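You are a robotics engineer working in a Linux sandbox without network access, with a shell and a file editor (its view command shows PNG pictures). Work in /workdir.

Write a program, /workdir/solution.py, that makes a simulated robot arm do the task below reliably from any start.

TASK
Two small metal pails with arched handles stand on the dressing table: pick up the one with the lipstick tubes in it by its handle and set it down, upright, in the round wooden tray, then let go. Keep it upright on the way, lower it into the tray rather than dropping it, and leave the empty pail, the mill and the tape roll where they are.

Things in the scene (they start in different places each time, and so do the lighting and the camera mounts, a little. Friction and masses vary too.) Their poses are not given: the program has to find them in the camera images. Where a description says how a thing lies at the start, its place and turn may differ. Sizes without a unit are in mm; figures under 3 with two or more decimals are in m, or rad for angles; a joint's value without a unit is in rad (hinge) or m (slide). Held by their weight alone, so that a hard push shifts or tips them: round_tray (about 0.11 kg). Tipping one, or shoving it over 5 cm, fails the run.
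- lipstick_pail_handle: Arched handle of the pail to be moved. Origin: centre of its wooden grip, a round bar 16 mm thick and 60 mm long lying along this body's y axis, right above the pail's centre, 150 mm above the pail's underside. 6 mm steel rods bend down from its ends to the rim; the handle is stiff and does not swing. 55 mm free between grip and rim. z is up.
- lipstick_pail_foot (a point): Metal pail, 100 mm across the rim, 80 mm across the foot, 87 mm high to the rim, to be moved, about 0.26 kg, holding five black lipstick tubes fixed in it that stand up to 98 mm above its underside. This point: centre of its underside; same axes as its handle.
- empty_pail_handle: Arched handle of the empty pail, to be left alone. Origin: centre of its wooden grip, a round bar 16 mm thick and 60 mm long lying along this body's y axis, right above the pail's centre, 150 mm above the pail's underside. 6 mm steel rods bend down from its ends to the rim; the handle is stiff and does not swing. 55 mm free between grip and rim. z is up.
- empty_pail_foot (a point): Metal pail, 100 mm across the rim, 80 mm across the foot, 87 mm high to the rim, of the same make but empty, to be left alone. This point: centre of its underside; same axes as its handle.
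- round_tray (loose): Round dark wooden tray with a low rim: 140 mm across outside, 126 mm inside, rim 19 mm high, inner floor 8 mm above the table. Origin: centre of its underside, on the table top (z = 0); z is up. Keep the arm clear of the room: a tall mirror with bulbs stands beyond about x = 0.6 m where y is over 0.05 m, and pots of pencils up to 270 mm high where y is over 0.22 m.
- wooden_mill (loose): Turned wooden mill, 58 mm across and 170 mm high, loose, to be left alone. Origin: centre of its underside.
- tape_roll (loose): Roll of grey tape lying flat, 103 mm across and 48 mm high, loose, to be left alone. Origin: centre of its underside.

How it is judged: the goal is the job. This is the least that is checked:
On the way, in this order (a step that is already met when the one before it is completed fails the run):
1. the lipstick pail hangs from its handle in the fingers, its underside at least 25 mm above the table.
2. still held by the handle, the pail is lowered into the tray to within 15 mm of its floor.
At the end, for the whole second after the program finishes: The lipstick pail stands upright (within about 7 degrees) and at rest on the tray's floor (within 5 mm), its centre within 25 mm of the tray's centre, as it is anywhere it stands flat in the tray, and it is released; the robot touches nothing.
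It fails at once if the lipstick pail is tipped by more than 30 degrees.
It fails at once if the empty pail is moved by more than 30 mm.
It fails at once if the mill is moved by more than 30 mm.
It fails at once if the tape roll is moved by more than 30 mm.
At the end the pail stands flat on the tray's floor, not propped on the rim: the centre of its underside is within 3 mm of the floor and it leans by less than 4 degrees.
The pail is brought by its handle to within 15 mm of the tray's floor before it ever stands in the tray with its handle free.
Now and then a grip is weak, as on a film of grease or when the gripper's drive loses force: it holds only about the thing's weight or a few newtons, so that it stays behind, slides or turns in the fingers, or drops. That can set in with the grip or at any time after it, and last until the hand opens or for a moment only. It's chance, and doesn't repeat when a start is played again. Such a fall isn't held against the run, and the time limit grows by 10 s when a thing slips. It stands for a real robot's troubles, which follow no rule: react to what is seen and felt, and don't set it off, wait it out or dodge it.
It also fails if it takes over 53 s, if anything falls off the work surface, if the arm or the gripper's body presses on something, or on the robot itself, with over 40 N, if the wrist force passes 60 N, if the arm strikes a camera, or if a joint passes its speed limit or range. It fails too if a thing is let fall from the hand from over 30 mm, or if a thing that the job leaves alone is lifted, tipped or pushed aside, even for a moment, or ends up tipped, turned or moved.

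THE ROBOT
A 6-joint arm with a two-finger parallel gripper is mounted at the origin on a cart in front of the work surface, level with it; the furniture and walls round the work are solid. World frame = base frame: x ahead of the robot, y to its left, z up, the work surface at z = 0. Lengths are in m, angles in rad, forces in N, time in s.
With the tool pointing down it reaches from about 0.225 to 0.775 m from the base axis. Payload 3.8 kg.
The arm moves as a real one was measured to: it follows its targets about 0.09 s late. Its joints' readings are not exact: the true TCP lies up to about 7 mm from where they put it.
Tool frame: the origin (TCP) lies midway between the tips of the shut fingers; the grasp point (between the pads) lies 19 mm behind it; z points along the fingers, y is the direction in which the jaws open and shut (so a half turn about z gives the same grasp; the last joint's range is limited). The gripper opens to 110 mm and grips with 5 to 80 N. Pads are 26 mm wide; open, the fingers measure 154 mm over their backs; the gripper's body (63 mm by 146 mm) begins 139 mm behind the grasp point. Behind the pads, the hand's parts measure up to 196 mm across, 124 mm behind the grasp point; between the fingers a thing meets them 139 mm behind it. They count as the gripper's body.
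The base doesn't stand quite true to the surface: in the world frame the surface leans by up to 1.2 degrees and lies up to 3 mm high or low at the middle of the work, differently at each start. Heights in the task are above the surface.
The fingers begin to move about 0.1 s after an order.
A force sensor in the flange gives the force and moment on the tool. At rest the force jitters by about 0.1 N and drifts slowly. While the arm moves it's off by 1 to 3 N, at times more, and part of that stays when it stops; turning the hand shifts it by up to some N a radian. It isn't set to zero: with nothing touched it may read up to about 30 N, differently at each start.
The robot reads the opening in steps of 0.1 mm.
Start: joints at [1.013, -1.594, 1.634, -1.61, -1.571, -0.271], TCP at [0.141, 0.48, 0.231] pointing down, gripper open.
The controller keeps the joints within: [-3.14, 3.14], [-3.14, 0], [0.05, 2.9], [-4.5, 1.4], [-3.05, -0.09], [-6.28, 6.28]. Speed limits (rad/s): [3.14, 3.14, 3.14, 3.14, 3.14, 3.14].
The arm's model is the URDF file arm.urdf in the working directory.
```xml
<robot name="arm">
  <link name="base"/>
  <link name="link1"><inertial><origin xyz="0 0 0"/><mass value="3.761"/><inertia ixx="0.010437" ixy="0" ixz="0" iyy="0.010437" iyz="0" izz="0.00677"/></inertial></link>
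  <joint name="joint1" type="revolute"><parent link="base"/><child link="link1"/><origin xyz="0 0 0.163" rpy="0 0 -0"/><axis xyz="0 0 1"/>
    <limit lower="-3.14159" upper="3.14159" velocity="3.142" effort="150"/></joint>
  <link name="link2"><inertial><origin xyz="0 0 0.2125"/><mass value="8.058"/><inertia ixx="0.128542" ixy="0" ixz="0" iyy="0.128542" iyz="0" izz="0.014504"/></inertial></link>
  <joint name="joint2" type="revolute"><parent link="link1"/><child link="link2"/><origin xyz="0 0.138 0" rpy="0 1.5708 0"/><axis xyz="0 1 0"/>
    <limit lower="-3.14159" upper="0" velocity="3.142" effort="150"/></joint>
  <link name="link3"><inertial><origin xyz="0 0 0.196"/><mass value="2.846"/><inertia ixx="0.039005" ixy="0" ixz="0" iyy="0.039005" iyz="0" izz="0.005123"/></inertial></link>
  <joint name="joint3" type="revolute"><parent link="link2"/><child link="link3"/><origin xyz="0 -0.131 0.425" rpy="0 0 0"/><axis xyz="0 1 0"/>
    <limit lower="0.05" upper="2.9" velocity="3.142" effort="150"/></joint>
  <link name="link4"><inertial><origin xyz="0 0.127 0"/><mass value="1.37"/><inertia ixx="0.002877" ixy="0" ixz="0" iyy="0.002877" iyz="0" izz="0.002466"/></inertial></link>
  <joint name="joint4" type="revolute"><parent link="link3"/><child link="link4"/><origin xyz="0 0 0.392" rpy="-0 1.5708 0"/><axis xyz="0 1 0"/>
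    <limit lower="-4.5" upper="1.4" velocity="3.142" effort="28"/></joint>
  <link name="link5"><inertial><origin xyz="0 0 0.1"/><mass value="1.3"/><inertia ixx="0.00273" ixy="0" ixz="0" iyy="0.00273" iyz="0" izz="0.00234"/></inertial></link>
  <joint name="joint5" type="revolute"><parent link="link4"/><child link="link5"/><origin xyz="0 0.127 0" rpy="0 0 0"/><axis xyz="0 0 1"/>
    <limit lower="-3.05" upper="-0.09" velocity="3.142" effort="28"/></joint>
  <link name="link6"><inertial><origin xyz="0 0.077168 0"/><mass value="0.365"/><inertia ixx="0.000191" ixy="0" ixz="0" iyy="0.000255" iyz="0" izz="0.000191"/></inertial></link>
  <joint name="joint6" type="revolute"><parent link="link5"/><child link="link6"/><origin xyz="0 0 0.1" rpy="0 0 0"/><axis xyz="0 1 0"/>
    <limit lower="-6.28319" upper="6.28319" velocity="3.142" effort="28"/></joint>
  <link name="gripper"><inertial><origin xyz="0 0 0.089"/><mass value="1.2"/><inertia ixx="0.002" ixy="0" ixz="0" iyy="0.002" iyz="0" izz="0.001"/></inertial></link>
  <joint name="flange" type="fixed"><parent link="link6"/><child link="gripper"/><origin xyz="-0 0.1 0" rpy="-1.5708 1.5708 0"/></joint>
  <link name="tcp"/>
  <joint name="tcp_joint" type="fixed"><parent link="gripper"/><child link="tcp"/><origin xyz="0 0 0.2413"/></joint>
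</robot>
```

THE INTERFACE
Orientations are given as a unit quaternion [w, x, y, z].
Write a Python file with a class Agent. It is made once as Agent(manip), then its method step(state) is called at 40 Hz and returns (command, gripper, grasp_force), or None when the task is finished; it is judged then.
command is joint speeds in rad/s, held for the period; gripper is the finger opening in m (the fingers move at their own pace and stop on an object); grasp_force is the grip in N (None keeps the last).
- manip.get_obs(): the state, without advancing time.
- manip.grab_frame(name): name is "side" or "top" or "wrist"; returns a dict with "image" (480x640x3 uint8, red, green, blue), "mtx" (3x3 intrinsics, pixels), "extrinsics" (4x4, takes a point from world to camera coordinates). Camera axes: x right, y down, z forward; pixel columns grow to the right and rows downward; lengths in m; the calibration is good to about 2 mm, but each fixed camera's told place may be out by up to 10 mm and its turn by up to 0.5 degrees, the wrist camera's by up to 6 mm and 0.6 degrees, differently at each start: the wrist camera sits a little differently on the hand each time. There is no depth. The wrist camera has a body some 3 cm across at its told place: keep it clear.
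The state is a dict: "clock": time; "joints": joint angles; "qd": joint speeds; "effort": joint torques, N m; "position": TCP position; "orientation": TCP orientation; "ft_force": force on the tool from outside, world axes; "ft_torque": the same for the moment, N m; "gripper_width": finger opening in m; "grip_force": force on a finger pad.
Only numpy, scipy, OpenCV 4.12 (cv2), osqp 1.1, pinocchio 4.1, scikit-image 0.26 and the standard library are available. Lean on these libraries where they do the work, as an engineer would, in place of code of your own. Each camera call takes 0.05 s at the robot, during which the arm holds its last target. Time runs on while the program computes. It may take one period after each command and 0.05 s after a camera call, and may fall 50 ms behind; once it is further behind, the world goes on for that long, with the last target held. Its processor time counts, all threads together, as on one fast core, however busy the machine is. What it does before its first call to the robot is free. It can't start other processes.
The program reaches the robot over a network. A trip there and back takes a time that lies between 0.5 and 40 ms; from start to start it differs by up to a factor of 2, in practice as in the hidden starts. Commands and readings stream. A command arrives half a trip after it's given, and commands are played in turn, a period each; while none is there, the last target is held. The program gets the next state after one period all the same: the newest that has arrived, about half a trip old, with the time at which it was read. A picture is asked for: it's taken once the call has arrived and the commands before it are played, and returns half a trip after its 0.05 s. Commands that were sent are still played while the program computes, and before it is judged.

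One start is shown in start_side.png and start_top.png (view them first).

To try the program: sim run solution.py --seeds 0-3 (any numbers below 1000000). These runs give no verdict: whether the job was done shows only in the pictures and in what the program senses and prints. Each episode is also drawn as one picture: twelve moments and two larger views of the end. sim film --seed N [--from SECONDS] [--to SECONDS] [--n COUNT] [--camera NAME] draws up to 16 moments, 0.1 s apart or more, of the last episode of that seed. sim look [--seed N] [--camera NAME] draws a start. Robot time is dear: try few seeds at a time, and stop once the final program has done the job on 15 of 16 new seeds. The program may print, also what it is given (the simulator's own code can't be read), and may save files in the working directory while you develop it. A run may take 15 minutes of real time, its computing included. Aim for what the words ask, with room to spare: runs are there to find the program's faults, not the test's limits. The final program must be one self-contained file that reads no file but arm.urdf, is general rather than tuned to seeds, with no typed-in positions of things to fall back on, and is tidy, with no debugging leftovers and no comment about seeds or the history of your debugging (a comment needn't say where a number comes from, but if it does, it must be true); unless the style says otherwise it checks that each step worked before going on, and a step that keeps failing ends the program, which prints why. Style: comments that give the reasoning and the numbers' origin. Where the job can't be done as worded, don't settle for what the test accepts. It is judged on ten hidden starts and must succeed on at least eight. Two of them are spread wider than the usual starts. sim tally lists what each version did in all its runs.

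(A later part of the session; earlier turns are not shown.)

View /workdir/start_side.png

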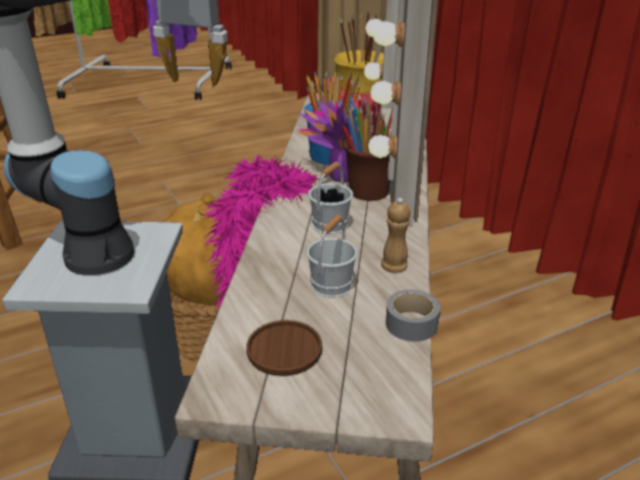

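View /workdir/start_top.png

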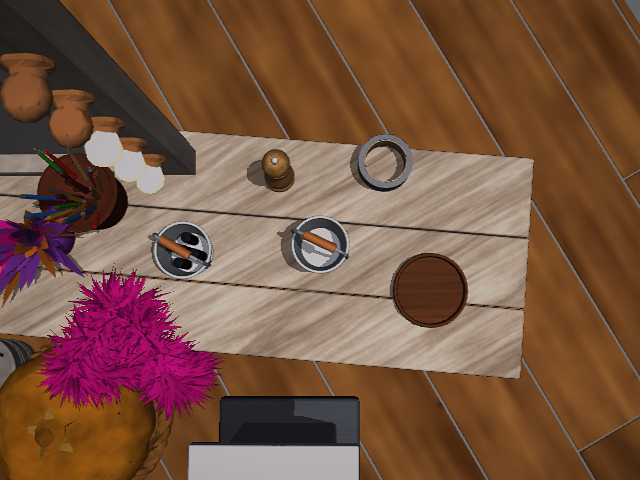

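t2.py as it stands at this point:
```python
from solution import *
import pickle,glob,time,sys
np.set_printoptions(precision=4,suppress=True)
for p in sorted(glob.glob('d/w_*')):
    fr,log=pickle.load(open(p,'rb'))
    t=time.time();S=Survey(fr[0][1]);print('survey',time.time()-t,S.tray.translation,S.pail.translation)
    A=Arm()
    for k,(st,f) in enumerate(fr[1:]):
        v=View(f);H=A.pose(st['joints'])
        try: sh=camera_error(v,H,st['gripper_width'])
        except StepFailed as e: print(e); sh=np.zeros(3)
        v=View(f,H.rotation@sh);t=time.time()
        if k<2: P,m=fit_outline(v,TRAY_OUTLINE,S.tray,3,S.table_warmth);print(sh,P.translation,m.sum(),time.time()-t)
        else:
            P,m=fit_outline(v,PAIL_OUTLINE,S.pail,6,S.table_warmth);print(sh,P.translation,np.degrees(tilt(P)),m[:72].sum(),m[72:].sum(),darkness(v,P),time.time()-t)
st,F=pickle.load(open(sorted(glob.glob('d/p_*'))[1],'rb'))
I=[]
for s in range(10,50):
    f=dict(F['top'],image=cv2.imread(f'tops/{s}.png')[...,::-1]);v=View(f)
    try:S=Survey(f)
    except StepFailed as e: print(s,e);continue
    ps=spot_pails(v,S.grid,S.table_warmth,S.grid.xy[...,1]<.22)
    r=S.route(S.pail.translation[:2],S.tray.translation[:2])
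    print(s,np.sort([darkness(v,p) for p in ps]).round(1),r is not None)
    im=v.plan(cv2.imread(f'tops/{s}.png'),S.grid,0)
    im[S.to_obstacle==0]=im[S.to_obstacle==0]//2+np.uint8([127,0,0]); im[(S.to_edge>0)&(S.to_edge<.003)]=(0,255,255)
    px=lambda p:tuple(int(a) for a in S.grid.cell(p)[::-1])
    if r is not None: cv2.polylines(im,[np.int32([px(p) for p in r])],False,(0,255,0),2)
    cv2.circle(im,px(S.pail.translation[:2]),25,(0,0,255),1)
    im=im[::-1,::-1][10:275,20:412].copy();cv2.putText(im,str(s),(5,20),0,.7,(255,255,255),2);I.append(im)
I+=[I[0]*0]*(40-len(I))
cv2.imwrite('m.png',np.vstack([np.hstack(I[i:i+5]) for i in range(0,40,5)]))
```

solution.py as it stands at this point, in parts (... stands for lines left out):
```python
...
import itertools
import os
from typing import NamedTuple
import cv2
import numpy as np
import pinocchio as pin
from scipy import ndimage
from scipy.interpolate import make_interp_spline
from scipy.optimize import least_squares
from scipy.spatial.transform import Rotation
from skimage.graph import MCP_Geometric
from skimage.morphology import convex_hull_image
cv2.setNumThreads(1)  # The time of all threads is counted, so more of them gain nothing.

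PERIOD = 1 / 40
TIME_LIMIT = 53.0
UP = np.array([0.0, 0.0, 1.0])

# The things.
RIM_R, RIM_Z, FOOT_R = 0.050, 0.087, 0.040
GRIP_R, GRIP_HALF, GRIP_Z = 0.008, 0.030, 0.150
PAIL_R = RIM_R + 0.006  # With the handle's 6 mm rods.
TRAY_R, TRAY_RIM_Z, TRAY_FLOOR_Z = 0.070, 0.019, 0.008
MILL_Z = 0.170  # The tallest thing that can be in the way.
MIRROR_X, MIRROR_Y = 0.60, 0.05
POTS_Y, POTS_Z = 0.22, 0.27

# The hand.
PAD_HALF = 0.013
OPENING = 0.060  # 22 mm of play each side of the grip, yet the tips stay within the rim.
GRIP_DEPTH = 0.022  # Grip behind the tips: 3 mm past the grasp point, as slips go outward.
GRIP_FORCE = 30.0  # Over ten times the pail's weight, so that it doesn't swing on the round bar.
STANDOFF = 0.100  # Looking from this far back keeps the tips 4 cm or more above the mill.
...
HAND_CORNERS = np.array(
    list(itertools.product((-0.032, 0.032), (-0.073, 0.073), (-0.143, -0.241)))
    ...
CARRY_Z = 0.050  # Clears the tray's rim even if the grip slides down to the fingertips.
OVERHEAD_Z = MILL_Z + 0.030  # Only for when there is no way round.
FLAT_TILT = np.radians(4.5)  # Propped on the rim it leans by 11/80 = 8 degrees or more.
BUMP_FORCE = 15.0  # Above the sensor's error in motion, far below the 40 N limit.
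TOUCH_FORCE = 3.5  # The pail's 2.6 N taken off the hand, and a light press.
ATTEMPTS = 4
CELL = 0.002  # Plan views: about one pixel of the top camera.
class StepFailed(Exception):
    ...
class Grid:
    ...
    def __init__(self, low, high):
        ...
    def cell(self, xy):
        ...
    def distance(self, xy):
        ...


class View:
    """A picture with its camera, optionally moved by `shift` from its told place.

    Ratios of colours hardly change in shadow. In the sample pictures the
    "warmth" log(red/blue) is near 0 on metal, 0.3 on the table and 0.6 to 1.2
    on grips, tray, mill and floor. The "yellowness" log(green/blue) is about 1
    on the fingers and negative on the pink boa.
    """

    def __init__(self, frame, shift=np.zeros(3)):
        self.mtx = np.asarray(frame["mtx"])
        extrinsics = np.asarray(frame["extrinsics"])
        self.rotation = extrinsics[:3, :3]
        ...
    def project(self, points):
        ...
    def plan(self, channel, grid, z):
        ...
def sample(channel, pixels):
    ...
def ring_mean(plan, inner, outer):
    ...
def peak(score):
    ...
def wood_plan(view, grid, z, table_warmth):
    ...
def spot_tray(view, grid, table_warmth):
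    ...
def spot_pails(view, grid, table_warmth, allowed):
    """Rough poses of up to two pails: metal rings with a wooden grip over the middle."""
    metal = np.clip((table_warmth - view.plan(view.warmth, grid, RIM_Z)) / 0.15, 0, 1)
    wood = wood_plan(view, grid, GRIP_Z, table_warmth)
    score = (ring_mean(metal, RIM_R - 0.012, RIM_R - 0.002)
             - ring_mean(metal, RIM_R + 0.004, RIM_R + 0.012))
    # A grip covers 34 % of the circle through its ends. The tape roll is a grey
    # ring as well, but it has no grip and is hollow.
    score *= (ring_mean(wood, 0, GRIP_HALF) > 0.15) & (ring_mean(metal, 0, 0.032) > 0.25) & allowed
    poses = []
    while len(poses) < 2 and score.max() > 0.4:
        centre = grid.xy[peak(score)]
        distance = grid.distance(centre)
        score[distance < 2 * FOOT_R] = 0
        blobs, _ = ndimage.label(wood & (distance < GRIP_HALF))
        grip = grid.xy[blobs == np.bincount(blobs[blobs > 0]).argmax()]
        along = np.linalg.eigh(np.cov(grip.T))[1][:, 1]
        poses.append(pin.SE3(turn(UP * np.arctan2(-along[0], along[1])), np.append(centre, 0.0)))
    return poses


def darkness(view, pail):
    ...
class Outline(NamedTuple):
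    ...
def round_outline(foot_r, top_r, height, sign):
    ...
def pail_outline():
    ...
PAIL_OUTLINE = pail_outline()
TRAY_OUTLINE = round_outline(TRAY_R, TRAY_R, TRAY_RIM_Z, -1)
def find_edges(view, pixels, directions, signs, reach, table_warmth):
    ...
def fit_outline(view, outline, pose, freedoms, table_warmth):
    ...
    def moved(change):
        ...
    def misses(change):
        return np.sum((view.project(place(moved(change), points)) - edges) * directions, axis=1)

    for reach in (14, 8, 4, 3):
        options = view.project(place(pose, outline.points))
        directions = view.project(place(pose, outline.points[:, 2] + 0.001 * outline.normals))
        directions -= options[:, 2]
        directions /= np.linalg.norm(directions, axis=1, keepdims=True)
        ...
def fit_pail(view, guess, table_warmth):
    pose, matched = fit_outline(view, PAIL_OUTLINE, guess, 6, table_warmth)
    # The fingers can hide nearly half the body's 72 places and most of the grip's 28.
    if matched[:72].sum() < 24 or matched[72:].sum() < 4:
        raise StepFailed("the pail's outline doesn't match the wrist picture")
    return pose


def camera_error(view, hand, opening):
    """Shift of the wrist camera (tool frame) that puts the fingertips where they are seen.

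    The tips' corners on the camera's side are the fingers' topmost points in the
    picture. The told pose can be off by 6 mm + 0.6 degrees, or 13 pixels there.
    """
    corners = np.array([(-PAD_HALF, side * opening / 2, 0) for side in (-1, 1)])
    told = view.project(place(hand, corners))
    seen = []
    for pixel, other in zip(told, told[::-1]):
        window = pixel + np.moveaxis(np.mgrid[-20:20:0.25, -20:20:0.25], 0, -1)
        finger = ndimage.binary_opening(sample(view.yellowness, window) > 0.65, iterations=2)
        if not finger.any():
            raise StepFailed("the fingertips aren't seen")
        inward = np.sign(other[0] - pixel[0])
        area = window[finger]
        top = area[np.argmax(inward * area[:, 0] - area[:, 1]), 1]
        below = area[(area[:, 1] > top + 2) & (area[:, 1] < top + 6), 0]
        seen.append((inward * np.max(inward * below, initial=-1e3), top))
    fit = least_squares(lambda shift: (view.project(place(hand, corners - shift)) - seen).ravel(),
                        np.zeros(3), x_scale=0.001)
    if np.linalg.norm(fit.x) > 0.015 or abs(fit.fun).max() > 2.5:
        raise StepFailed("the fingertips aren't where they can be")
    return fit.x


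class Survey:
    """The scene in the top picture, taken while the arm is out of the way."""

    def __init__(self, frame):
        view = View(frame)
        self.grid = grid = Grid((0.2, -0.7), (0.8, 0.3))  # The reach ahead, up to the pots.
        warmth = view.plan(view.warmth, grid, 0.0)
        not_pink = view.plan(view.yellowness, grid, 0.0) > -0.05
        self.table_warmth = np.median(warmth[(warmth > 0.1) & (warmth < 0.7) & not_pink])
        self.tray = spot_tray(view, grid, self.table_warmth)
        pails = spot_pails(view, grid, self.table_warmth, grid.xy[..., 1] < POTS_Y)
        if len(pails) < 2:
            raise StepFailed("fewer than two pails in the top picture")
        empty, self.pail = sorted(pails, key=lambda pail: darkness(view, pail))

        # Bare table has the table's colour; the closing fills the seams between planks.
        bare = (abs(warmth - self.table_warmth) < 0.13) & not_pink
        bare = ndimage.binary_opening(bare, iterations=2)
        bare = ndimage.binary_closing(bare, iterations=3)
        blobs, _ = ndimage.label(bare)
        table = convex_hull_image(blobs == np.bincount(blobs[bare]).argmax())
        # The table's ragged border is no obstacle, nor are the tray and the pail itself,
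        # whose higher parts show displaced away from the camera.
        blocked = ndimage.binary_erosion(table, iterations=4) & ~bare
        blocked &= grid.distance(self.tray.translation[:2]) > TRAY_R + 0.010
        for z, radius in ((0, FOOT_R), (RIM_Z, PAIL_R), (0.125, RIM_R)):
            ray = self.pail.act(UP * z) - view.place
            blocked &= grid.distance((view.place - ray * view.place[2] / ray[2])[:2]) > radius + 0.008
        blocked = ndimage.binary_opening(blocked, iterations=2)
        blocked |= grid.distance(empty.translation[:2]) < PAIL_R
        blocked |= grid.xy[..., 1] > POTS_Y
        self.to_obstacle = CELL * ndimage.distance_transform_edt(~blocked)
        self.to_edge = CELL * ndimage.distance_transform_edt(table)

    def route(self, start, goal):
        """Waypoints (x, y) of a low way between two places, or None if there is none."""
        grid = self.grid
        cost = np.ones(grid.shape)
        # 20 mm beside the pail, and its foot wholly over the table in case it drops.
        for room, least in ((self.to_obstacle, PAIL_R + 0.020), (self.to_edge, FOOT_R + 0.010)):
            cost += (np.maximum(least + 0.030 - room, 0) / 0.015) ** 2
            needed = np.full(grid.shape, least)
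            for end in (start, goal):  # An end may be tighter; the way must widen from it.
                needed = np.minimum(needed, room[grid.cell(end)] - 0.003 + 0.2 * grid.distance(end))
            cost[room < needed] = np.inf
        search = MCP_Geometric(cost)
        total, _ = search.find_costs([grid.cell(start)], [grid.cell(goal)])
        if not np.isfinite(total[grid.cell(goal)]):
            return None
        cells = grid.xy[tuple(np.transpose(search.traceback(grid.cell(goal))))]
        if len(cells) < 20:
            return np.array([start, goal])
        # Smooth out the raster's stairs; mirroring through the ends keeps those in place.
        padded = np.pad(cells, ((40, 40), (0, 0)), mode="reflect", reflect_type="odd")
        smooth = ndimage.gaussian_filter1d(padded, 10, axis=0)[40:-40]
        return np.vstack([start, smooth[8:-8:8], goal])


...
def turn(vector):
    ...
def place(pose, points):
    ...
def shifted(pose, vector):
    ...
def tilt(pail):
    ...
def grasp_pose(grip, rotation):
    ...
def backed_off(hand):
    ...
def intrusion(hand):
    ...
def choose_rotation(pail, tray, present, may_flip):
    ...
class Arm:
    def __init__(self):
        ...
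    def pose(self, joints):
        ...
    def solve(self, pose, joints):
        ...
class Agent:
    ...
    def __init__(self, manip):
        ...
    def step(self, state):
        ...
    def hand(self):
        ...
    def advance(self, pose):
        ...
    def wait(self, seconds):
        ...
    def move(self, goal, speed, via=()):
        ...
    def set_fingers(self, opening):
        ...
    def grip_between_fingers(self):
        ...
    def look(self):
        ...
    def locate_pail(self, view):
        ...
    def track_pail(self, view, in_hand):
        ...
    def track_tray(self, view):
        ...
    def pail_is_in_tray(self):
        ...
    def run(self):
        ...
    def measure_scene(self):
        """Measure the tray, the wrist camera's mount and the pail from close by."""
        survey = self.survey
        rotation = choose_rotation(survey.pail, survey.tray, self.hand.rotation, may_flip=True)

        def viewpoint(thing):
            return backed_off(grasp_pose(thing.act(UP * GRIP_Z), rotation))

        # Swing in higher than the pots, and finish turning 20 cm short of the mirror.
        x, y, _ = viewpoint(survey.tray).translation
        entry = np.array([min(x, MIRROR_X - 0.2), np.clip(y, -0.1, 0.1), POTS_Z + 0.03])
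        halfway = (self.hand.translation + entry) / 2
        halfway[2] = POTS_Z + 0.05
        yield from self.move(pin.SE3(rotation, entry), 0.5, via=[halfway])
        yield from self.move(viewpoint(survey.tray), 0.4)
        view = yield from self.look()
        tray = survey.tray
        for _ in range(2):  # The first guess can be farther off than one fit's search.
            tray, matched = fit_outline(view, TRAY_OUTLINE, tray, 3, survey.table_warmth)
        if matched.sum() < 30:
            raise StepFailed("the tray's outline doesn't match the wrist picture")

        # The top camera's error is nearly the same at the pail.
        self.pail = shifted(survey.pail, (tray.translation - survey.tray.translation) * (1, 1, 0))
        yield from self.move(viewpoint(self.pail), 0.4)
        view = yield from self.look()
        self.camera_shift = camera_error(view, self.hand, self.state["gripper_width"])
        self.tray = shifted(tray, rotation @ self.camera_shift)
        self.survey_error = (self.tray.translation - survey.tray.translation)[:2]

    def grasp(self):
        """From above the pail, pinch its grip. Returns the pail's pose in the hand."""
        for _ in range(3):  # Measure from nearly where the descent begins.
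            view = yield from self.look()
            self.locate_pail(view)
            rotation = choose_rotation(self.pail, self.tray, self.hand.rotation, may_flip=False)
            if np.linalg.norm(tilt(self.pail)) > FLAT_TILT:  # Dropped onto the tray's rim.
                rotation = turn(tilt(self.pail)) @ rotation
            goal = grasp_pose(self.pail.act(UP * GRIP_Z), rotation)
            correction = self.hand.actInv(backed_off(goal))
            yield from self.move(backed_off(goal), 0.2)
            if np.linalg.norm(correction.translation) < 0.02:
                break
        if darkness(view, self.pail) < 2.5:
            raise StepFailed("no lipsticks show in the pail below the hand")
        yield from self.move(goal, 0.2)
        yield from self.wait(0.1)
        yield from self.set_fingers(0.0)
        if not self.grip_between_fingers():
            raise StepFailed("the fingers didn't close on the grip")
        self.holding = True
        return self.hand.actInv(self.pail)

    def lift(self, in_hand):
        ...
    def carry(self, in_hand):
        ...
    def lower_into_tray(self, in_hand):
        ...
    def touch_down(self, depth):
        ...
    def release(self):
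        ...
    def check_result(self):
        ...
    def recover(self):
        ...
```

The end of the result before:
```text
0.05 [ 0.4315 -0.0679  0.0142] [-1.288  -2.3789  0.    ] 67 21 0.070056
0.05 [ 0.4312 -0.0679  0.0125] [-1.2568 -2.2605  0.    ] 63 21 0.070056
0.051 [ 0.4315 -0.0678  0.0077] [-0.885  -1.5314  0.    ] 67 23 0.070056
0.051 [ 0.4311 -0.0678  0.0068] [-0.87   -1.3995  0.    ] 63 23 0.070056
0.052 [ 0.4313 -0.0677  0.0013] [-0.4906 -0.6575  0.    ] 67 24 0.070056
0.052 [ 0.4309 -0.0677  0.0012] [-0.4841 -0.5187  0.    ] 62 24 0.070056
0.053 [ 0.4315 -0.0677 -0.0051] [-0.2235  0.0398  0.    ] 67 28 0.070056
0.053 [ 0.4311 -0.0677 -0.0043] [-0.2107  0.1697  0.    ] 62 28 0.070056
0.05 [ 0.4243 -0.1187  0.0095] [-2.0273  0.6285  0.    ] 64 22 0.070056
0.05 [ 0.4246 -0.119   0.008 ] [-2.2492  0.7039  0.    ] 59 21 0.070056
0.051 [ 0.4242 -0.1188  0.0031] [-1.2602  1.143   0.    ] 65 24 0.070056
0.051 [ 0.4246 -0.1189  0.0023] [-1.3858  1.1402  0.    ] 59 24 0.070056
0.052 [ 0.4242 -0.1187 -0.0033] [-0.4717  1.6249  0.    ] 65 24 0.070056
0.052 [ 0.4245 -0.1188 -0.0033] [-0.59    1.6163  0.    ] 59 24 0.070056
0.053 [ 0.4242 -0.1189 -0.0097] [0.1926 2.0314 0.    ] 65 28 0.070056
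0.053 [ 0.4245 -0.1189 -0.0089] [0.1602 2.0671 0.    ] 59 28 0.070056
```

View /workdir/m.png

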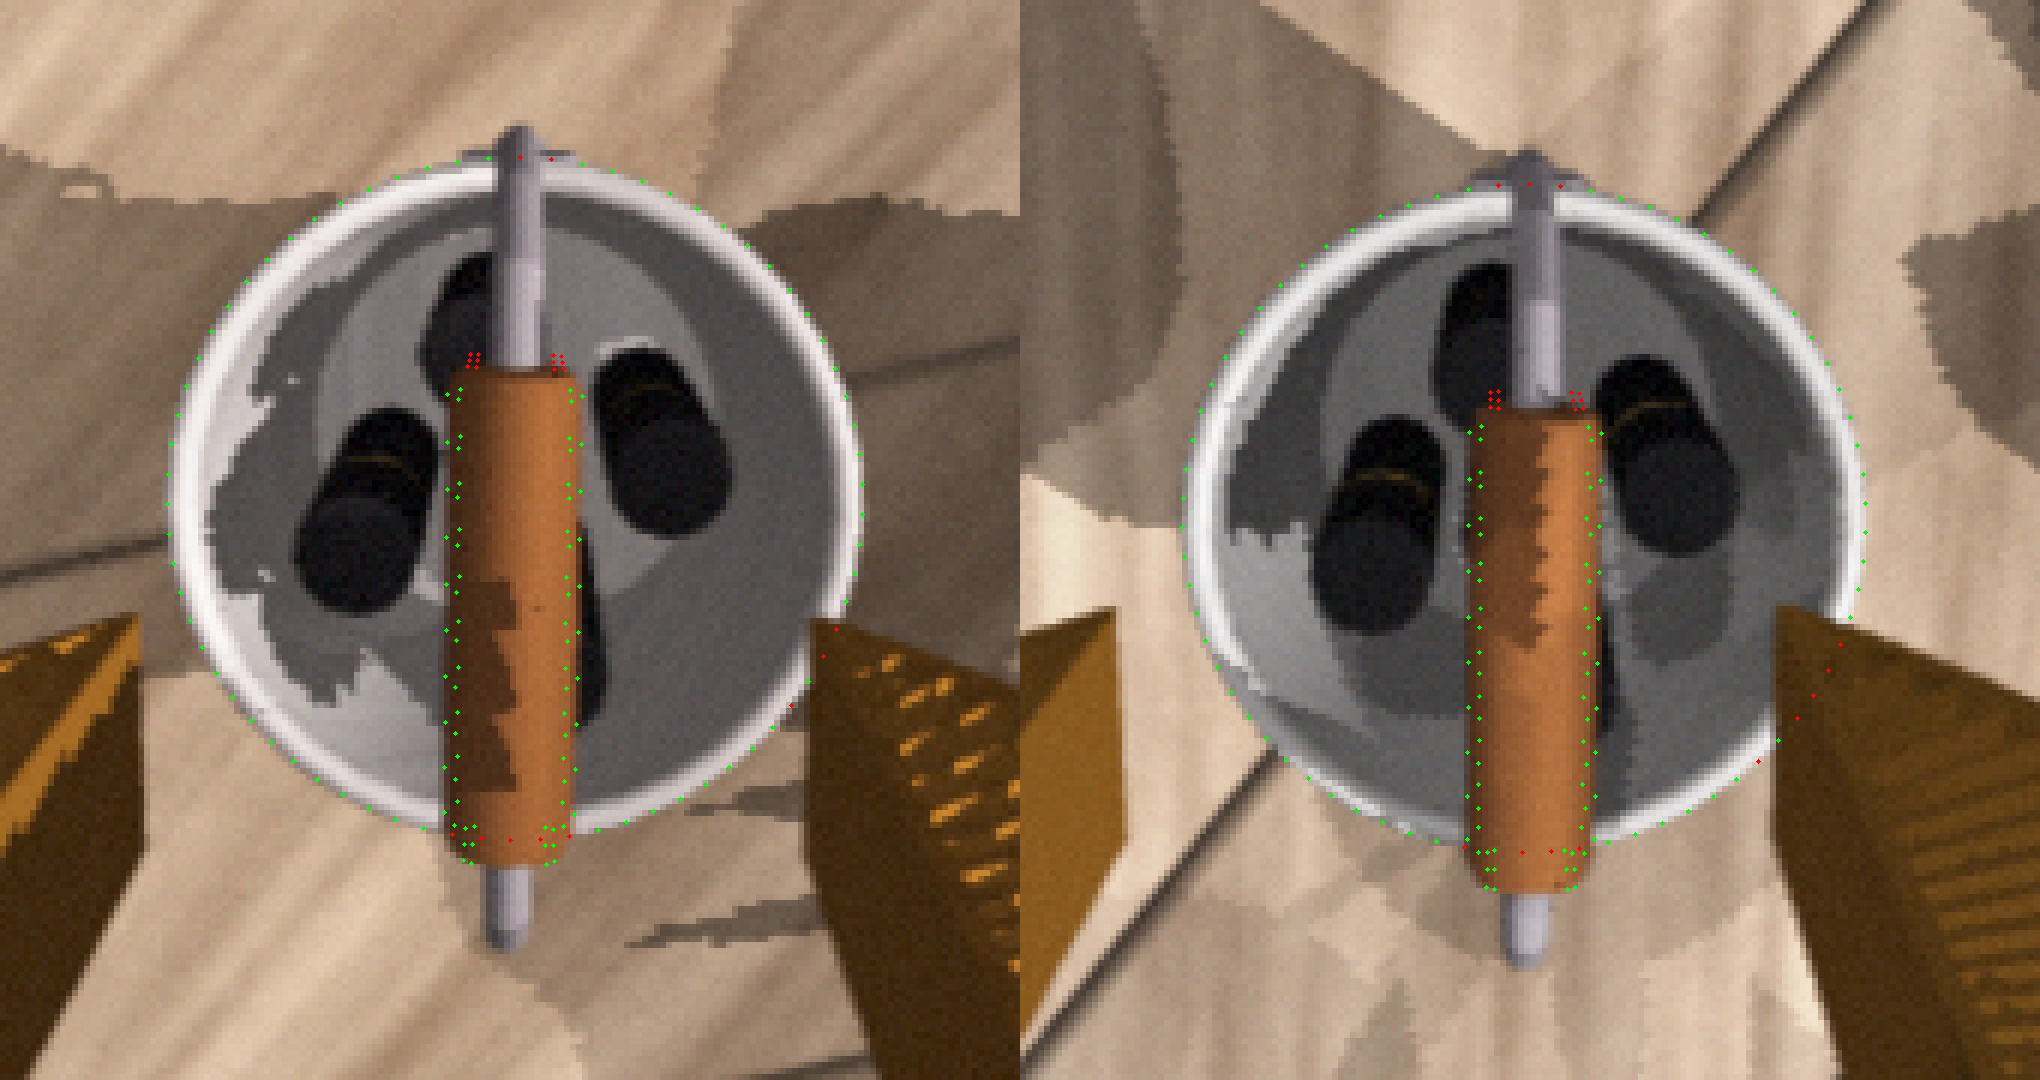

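```bash
cd /workdir; cat > ed1.py <<'E'
import re
s=open('solution.py').read()
def rep(a,b):
    global s
    assert s.count(a)==1,a
    s=s.replace(a,b)
rep('''RIM_R, RIM_Z, FOOT_R = 0.050, 0.087, 0.040
GRIP_R, GRIP_HALF, GRIP_Z = 0.008, 0.030, 0.150
PAIL_R = RIM_R + 0.006  # With the handle's 6 mm rods.
''','''RIM_R = 0.052  # Over its bead: with this, wrist pictures from two heights agree on the height.
RIM_Z, FOOT_R = 0.087, 0.040
GRIP_HALF = 0.029  # In wrist pictures the wood ends 1 mm short of the nominal 30.
GRIP_R, GRIP_Z = 0.008, 0.150
PAIL_R = RIM_R + 0.006  # With the handle's 6 mm rods.
''')
a=s.index('def camera_error');b=s.index('class Survey')
s=s[:a]+'''def camera_error(view, hand, opening, table_warmth):
    """Shift of the wrist camera (tool frame) that puts the fingertips where they are seen.

    Their inner edges give the error sideways and, by their spacing, in depth. The
    edges that face the camera, which slope by 0.3 in the pictures, give the rest.
    """
    points, normals = [], []
    for side in (-1, 1):
        for x in np.linspace(-0.008, 0.008, 9):
            points.append((x, side * opening / 2, 0))
            normals.append((0, -side, 0))
        for back in np.linspace(0.002, 0.007, 6):
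            points.append((0.3 * back - PAD_HALF, side * (opening / 2 + back), 0))
            normals.append((-1, 0, 0))
    outline = Outline(np.array(points)[:, None], np.array(normals), np.full(len(points), -1))
    seen, matched = fit_outline(view, outline, hand, 3, table_warmth)
    shift = -hand.actInv(seen).translation
    # The mount's 6 mm and 0.6 degrees make 9 mm at the tips; much more is a false match.
    if matched.sum() < 18 or np.linalg.norm(shift) > 0.015:
        raise StepFailed("the fingertips aren't seen where they can be")
    return shift


'''+s[b:]
rep('''        directions = view.project(place(pose, outline.points[:, 2] + 0.001 * outline.normals))
        directions -= options[:, 2]
''','''        directions = view.project(place(pose, outline.points[:, 0] + 0.001 * outline.normals))
        directions -= options[:, 0]
''')
rep('''        self.camera_shift = camera_error(view, self.hand, self.state["gripper_width"])
''','''        self.camera_shift = camera_error(view, self.hand, self.state["gripper_width"],
                                         survey.table_warmth)
''')
rep('''    on grips, tray, mill and floor. The "yellowness" log(green/blue) is about 1
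    on the fingers and negative on the pink boa.''','''    on grips, tray, mill and floor, more on the fingers. The pink boa is as warm
    as wood, but its "yellowness" log(green/blue) is negative.''')
rep('''        # Bare table has the table's colour; the closing fills the seams between planks.
        bare = (abs(warmth - self.table_warmth) < 0.13) & not_pink
''','''        # Bare table has the table's colour, or less of it where the red is overexposed.
        # The closing fills the seams between planks.
        glare = view.plan(view.rgb, grid, 0.0)[..., 0] > 215
        excess = warmth - self.table_warmth
        bare = (excess < 0.13) & ((excess > -0.13) | (glare & (warmth > 0.08))) & not_pink
''')
rep('''        blocked |= grid.xy[..., 1] > POTS_Y
        self.to_obstacle = CELL * ndimage.distance_transform_edt(~blocked)
''','''        x, y = np.moveaxis(grid.xy, -1, 0)
        room = (y > POTS_Y) | ((x > MIRROR_X) & (y > MIRROR_Y))
        self.to_room = CELL * ndimage.distance_transform_edt(~room)
        self.to_obstacle = CELL * ndimage.distance_transform_edt(~blocked)
''')
rep('''        # 20 mm beside the pail, and its foot wholly over the table in case it drops.
        for room, least in ((self.to_obstacle, PAIL_R + 0.020), (self.to_edge, FOOT_R + 0.010)):
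            cost += (np.maximum(least + 0.030 - room, 0) / 0.015) ** 2
            needed = np.full(grid.shape, least)
            for end in (start, goal):  # An end may be tighter; the way must widen from it.
                needed = np.minimum(needed, room[grid.cell(end)] - 0.003 + 0.2 * grid.distance(end))
            cost[room < needed] = np.inf
''','''        # At least 10 mm beside the pail's widest part, and its foot over the table in
        # case it drops. The cost keeps up to 35 mm more wherever there is the space.
        for gap, least in ((self.to_obstacle, PAIL_R + 0.010), (self.to_room, PAIL_R),
                           (self.to_edge, FOOT_R)):
            cost += (np.maximum(least + 0.035 - gap, 0) / 0.012) ** 2
            needed = np.full(grid.shape, least)
            for end in (start, goal):  # An end may be tighter; the way must widen from it.
                needed = np.minimum(needed, gap[grid.cell(end)] - 0.003 + 0.2 * grid.distance(end))
            cost[gap < needed] = np.inf
''')
rep("* (ring_mean" if False else "# A grip covers 34 % of","# A grip covers a third of")
rep("darkness(view, self.pail) < 2.5","darkness(view, self.pail) < 3.0")
open('solution.py','w').write(s)
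E
python ed1.py; sed -i "s/st\['gripper_width'\])/st['gripper_width'],S.table_warmth)/" t2.py; python t2.py | grep -v True
cat > dbg_tail.py <<'E'

import pickle,time
np.set_printoptions(precision=1,suppress=True,linewidth=170)
_Agent=Agent; _fit=fit_outline; NOW=[0]
def fit_outline(view,o,pose,n,w):
    P,m=_fit(view,o,pose,n,w)
    name={100:'pail',72:'tray'}.get(len(m),'tips')
    if name=='tips': print(f'{NOW[0]:.1f} tips',-1e3*pose.actInv(P).translation,m.sum())
    else: print(f'{NOW[0]:.1f}',name,1e3*P.translation,'d',1e3*(P.translation-pose.translation),np.degrees(tilt(P))[:2],m[:72].sum(),m[72:].sum(), '%.1f'%darkness(view,P) if name=='pail' else '')
    return P,m
class M:
    def __init__(s,m,a): s.m=m;s.a=a
    def grab_frame(s,n):
        f=s.m.grab_frame(n); s.a.fr.append((s.a.state,f,s.a.target.copy())); return f
class Agent(_Agent):
    def __init__(s,m):
        s.fr=[];s.log=[];s.ev=[];super().__init__(M(m,s))
    def touch_down(s,d):
        z=s.hand.translation[2]; yield from super().touch_down(d); print('touch after %.1f mm'%(1e3*(z-s.hand.translation[2])),'lean %.0f'%np.degrees(np.arccos(min(1,-s.hand.rotation[2,2]))))
    def step(s,st):
        NOW[0]=st['clock']; r=super().step(st); s.log.append((st,s.target.copy(),s.opening))
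        if r is None:
            n=f'/workdir/d/r_{time.time_ns()}.pkl'; pickle.dump((s.fr,s.log),open(n,'wb')); print(n)
        return r
E
cat solution.py dbg_tail.py > dbg.py
```

```text
survey 0.14313888549804688 [ 0.578 -0.33   0.   ] [ 0.43 -0.07  0.  ]
[-0.0029 -0.0003  0.0063] [ 0.5765 -0.3257 -0.0067] 72 0.009645700454711914
[-0.003  -0.0003  0.0063] [ 0.5789 -0.3238 -0.0067] 72 0.008388996124267578
[-0.003  -0.0003  0.0062] [ 0.4279 -0.0662 -0.0045] [-0.3546 -0.1915  0.    ] 67 28 11.174222 0.013710260391235352
[-0.003  -0.0003  0.0061] [ 0.4274 -0.0661 -0.0044] [-0.3028 -0.0165  0.    ] 62 28 12.49842 0.015099763870239258
survey 0.12965035438537598 [0.496 0.062 0.   ] [ 0.424 -0.116  0.   ]
[-0.003  -0.0054  0.0023] [ 0.504   0.064  -0.0128] 72 0.00904083251953125
[-0.0032 -0.0055  0.0022] [ 0.5037  0.0615 -0.0136] 68 0.008103370666503906
[-0.0032 -0.0054  0.0022] [ 0.4265 -0.1124 -0.005 ] [-0.0315  1.8936  0.    ] 65 28 12.77144 0.013735532760620117
[-0.0032 -0.0055  0.0021] [ 0.4269 -0.1124 -0.0049] [-0.087  1.927  0.   ] 59 28 13.0573845 0.013030290603637695
24 [ 3.1 13.7] False
27 [ 2.5 12.4] False
35 [1.9 4.4] False
```

```bash
cd /workdir; sim run dbg.py --seeds 0,18,31
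```

```text
seed 0: ran (15.77 s, 0.11 s of it while the program computed)
  peaks (forces smoothed over 0.04 s; joint_speed as a share of its limit): {'wrist_N': 11.02, 'joint_speed': 0.72}
  printed:
    4.7 tray [534.8  37.7  -5.1] d [-3.2  3.7 -5.1] [0. 0.] 71 0 
    4.7 tray [534.8  37.7  -5.2] d [ 0.  0. -0.] [0. 0.] 71 0 
    5.8 tips [-4.4 -0.1  2.7] 30
    6.1 pail [ 529.4 -121.4   -4.2] d [-1.4 -1.2 -4.2] [ 0.6 -0. ] 66 28 12.1
    9.1 pail [ 526.8 -119.8   46.6] d [-2.6  1.6  0.8] [1.5 1.5] 40 10 8.0
    10.9 pail [531.9  33.3  41.9] d [-0.2 -0.9 -0.2] [1.  1.5] 40 8 7.9
    10.9 tray [531.5  34.5  -7.8] d [-0.6  0.2  0. ] [0. 0.] 36 0 
    touch after 7.2 mm lean 0
    12.7 pail [530.2  35.1   7.1] d [-1.5 -0.2  1.9] [1.7 2.6] 41 11 7.7
    14.4 pail [534.5  32.6   6.4] d [-1.7  1.4  6.4] [0.2 0.3] 62 28 12.0
    14.4 tray [532.   34.2  -7.8] d [ 0.5 -0.3  0. ] [0. 0.] 43 0 
    The pail stands in the tray after 14.4 s.
    /workdir/d/r_1799214556127025691.pkl
seed 18: ran (17.93 s, 0.12 s of it while the program computed)
  peaks (forces smoothed over 0.04 s; joint_speed as a share of its limit): {'wrist_N': 11.98, 'joint_speed': 0.55}
  printed:
    3.7 tray [ 436.2 -255.5   -7.1] d [-13.8 -13.5  -7.1] [0. 0.] 66 0 
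    3.7 tray [ 436.2 -255.5   -7. ] d [-0.  -0.   0.1] [0. 0.] 65 0 
    5.3 tips [-4.6 -0.4  5.1] 30
    5.6 pail [563.9   4.4  -4.1] d [ 3.7 -0.1 -4.1] [ 0.3 -0.5] 66 25 13.5
    8.6 pail [563.4   3.7  46.1] d [-0.5 -0.7  0.2] [-0.1 -0.3] 40 10 7.0
    12.9 pail [ 441.7 -255.2   38.3] d [ 0.4 -0.1 -0. ] [-0.3 -0.4] 38 10 7.2
    12.9 tray [ 441.6 -255.   -11.6] d [0.3 0.1 0. ] [0. 0.] 33 0 
    touch after 7.8 mm lean 7
    14.8 pail [ 441.4 -254.     2.7] d [0.3 0.9 2.1] [ 0.7 -0.2] 37 14 6.9
    16.6 pail [ 442.  -254.3    2.3] d [ 2.5 -2.3  2.3] [ 0.5 -0.6] 62 28 8.8
    16.6 tray [ 441.5 -254.9  -11.6] d [-0.1  0.1  0. ] [0. 0.] 43 0 
    The pail stands in the tray after 16.6 s.
    /workdir/d/r_1799214557759415529.pkl
seed 31: ran (2.57 s, 0.12 s of it while the program computed)
  peaks (forces smoothed over 0.04 s; joint_speed as a share of its limit): {'wrist_N': 5.91, 'joint_speed': 0.82}
  printed:
    Giving up: a joint would have to turn too fast.
    /workdir/d/r_1799214540265414326.pkl
seed 0 drawn, picture: /workdir/pics/film_7_0.png
seed 18 drawn, picture: /workdir/pics/film_7_18.png
seed 31 drawn, picture: /workdir/pics/film_7_31.png
3 run
```

```bash
cd /workdir; cat > t4.py <<'E'
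from solution import *
import pickle,glob
import matplotlib
E
cat > t4.py <<'E'
from solution import *
import pickle,glob
np.set_printoptions(precision=2,suppress=True,linewidth=170)
A=Arm()
for p in sorted(glob.glob('d/w_*')):
    fr,log=pickle.load(open(p,'rb'));S=Survey(fr[0][1]);m=[];R=[]
    for st,f in fr[1:3]:
        H=A.pose(st['joints']);R.append(H.rotation[:2,:2]);m.append(fit_outline(View(f),TRAY_OUTLINE,S.tray,3,S.table_warmth)[0].translation[:2])
    print('reversal',1e3*np.linalg.solve(R[0]-R[1],m[1]-m[0]),'tips',1e3*camera_error(View(f),H,st['gripper_width'],S.table_warmth))
for p in sorted(glob.glob('d/p_*')):
    st,F=pickle.load(open(p,'rb'));H=A.pose(st['joints'])
    try:print(1e3*camera_error(View(F['wrist']),H,st['gripper_width'],.3))
    except StepFailed as e:print(e)
I=[]
for p in sorted(glob.glob('d/r_*'))[1:]:
    fr,log=pickle.load(open(p,'rb'))
    I.append(np.hstack([cv2.resize(f['image'][130:370,200:440,::-1],None,fx=1.6,fy=1.6) for _,f,_ in fr[3:]][-5:]))
    t0=fr[-3][0]['clock']
    for st,q,o in log:
        if t0+.5<st['clock']<t0+2.6 and round(st['clock']*40)%3==0: print('%.2f'%st['clock'],'%.1f %.1f'%(1e3*st['position'][2],1e3*A.pose(q).translation[2]),st['ft_force'],'%.1f %.1f'%(1e3*st['gripper_width'],st['grip_force']))
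cv2.imwrite('m.png',np.vstack(I))
E
python t4.py
```

View /workdir/m.png

View /workdir/pics/film_7_18.png

```text
reversal [-5.06  0.1 ] tips [-2.96 -0.34  6.27]
reversal [-3.15 -7.31] tips [-3.19 -5.46  2.15]
[-3.42 -5.38  2.7 ]
[-4.36  0.    3.46]
11.40 154.4 145.3 [ -3.64 -11.88 -10.66] 12.9 30.0
11.47 148.7 141.6 [ -3.62 -11.52 -12.1 ] 12.9 30.0
11.55 144.0 139.9 [ -3.64 -11.23 -11.22] 12.9 30.0
11.62 141.0 139.6 [ -4.07 -11.63 -10.55] 12.9 30.0
11.70 139.7 139.6 [ -3.66 -11.76 -10.98] 12.9 30.0
11.78 139.4 139.6 [ -3.25 -11.66 -10.47] 12.9 30.0
11.85 139.4 139.3 [ -3.47 -11.78 -10.54] 12.9 30.0
11.93 139.4 138.4 [ -3.46 -11.75 -10.27] 12.9 30.0
12.00 138.8 137.5 [ -3.36 -11.87 -10.74] 12.9 30.0
12.07 138.0 136.6 [ -3.48 -11.47 -10.76] 12.9 30.0
12.15 137.1 135.7 [ -3.18 -11.71 -10.7 ] 12.9 30.0
12.22 136.2 134.8 [ -3.86 -11.22 -10.61] 12.9 30.0
12.30 135.3 133.9 [ -4.19 -11.07 -10.78] 12.9 30.0
12.38 134.4 133.0 [ -4.14 -11.16 -10.35] 12.9 30.0
12.45 133.5 132.4 [ -4.7  -10.5   -5.33] 12.9 30.0
12.53 133.3 132.4 [ -6.39 -10.77   3.01] 12.9 30.0
12.60 133.2 132.4 [ -5.56 -10.89   2.57] 12.9 30.0
12.68 133.2 132.4 [ -5.9  -10.85   2.26] 12.9 30.0
12.82 133.2 132.4 [ -5.85 -10.84   2.04] 12.9 30.0
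12.89 133.2 132.4 [ -5.45 -11.     0.64] 13.6 13.8
12.97 132.6 132.4 [ -3.42 -11.97  -8.25] 32.9 0.0
13.04 132.5 132.4 [ -3.28 -11.72  -8.2 ] 53.8 0.0
13.12 132.4 132.4 [ -3.19 -11.76  -8.33] 58.7 0.0
13.19 132.4 132.4 [ -3.14 -11.62  -8.36] 59.8 0.0
13.27 132.4 132.4 [ -3.29 -11.71  -8.32] 59.9 0.0
13.34 132.4 132.6 [ -3.36 -11.6   -8.24] 60.0 0.0
13.42 132.5 134.8 [ -3.43 -11.58  -8.43] 60.0 0.0
13.49 149.5 140.8 [ 1.09 -2.48 -0.79] 12.9 30.0
13.57 144.0 137.7 [ 0.73 -2.68 -1.93] 12.9 30.0
13.64 139.7 136.5 [ 0.31 -2.62 -1.51] 12.9 30.0
13.72 137.3 136.4 [ 0.36 -2.79 -1.95] 12.9 30.0
13.79 136.3 136.4 [ 0.58 -2.64 -1.83] 12.9 30.0
13.87 136.2 136.4 [ 0.59 -2.77 -1.58] 12.9 30.0
13.94 136.2 136.1 [ 0.64 -2.56 -1.47] 12.9 30.0
14.02 136.1 135.2 [ 0.85 -3.04 -1.31] 12.9 30.0
14.09 135.6 134.3 [ 0.51 -3.45 -1.15] 12.9 30.0
14.17 134.7 133.4 [ 0.94 -3.29 -1.12] 12.9 30.0
14.24 133.8 132.5 [ 0.8  -2.96 -1.42] 12.9 30.0
14.32 132.9 131.6 [ 0.61 -3.37 -1.09] 12.9 30.0
14.39 132.0 130.7 [ 0.85 -3.23 -1.4 ] 12.9 30.0
14.47 131.1 129.8 [ 0.79 -3.13 -1.48] 12.9 30.0
14.54 130.2 128.9 [ 1.15 -2.95 -1.57] 12.9 30.0
14.62 129.5 128.6 [-1.63 -2.95  6.99] 12.9 30.0
14.69 129.3 128.6 [-2.97 -1.97 12.5 ] 12.9 30.0
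14.77 129.3 128.6 [-2.88 -1.97 12.21] 12.9 30.0
14.84 129.4 128.6 [-2.77 -1.82 11.93] 12.9 30.0
14.93 129.4 128.6 [-2.8  -1.61 11.97] 12.9 30.0
15.01 129.4 128.6 [-2.78 -1.96 12.14] 12.9 30.0
15.08 129.0 128.6 [ 0.73 -3.06  0.89] 24.6 0.0
15.16 128.6 128.6 [ 0.52 -2.85  0.78] 49.3 0.0
15.23 128.6 128.6 [ 0.36 -2.8   0.84] 57.8 0.0
15.31 128.6 128.6 [ 0.67 -2.8   1.  ] 59.5 0.0
15.38 128.6 128.6 [ 0.56 -3.15  0.82] 59.9 0.0
15.46 128.6 128.6 [ 0.64 -3.14  0.73] 60.0 0.0
15.53 128.6 129.8 [ 0.4  -3.1   0.87] 60.0 0.0
```

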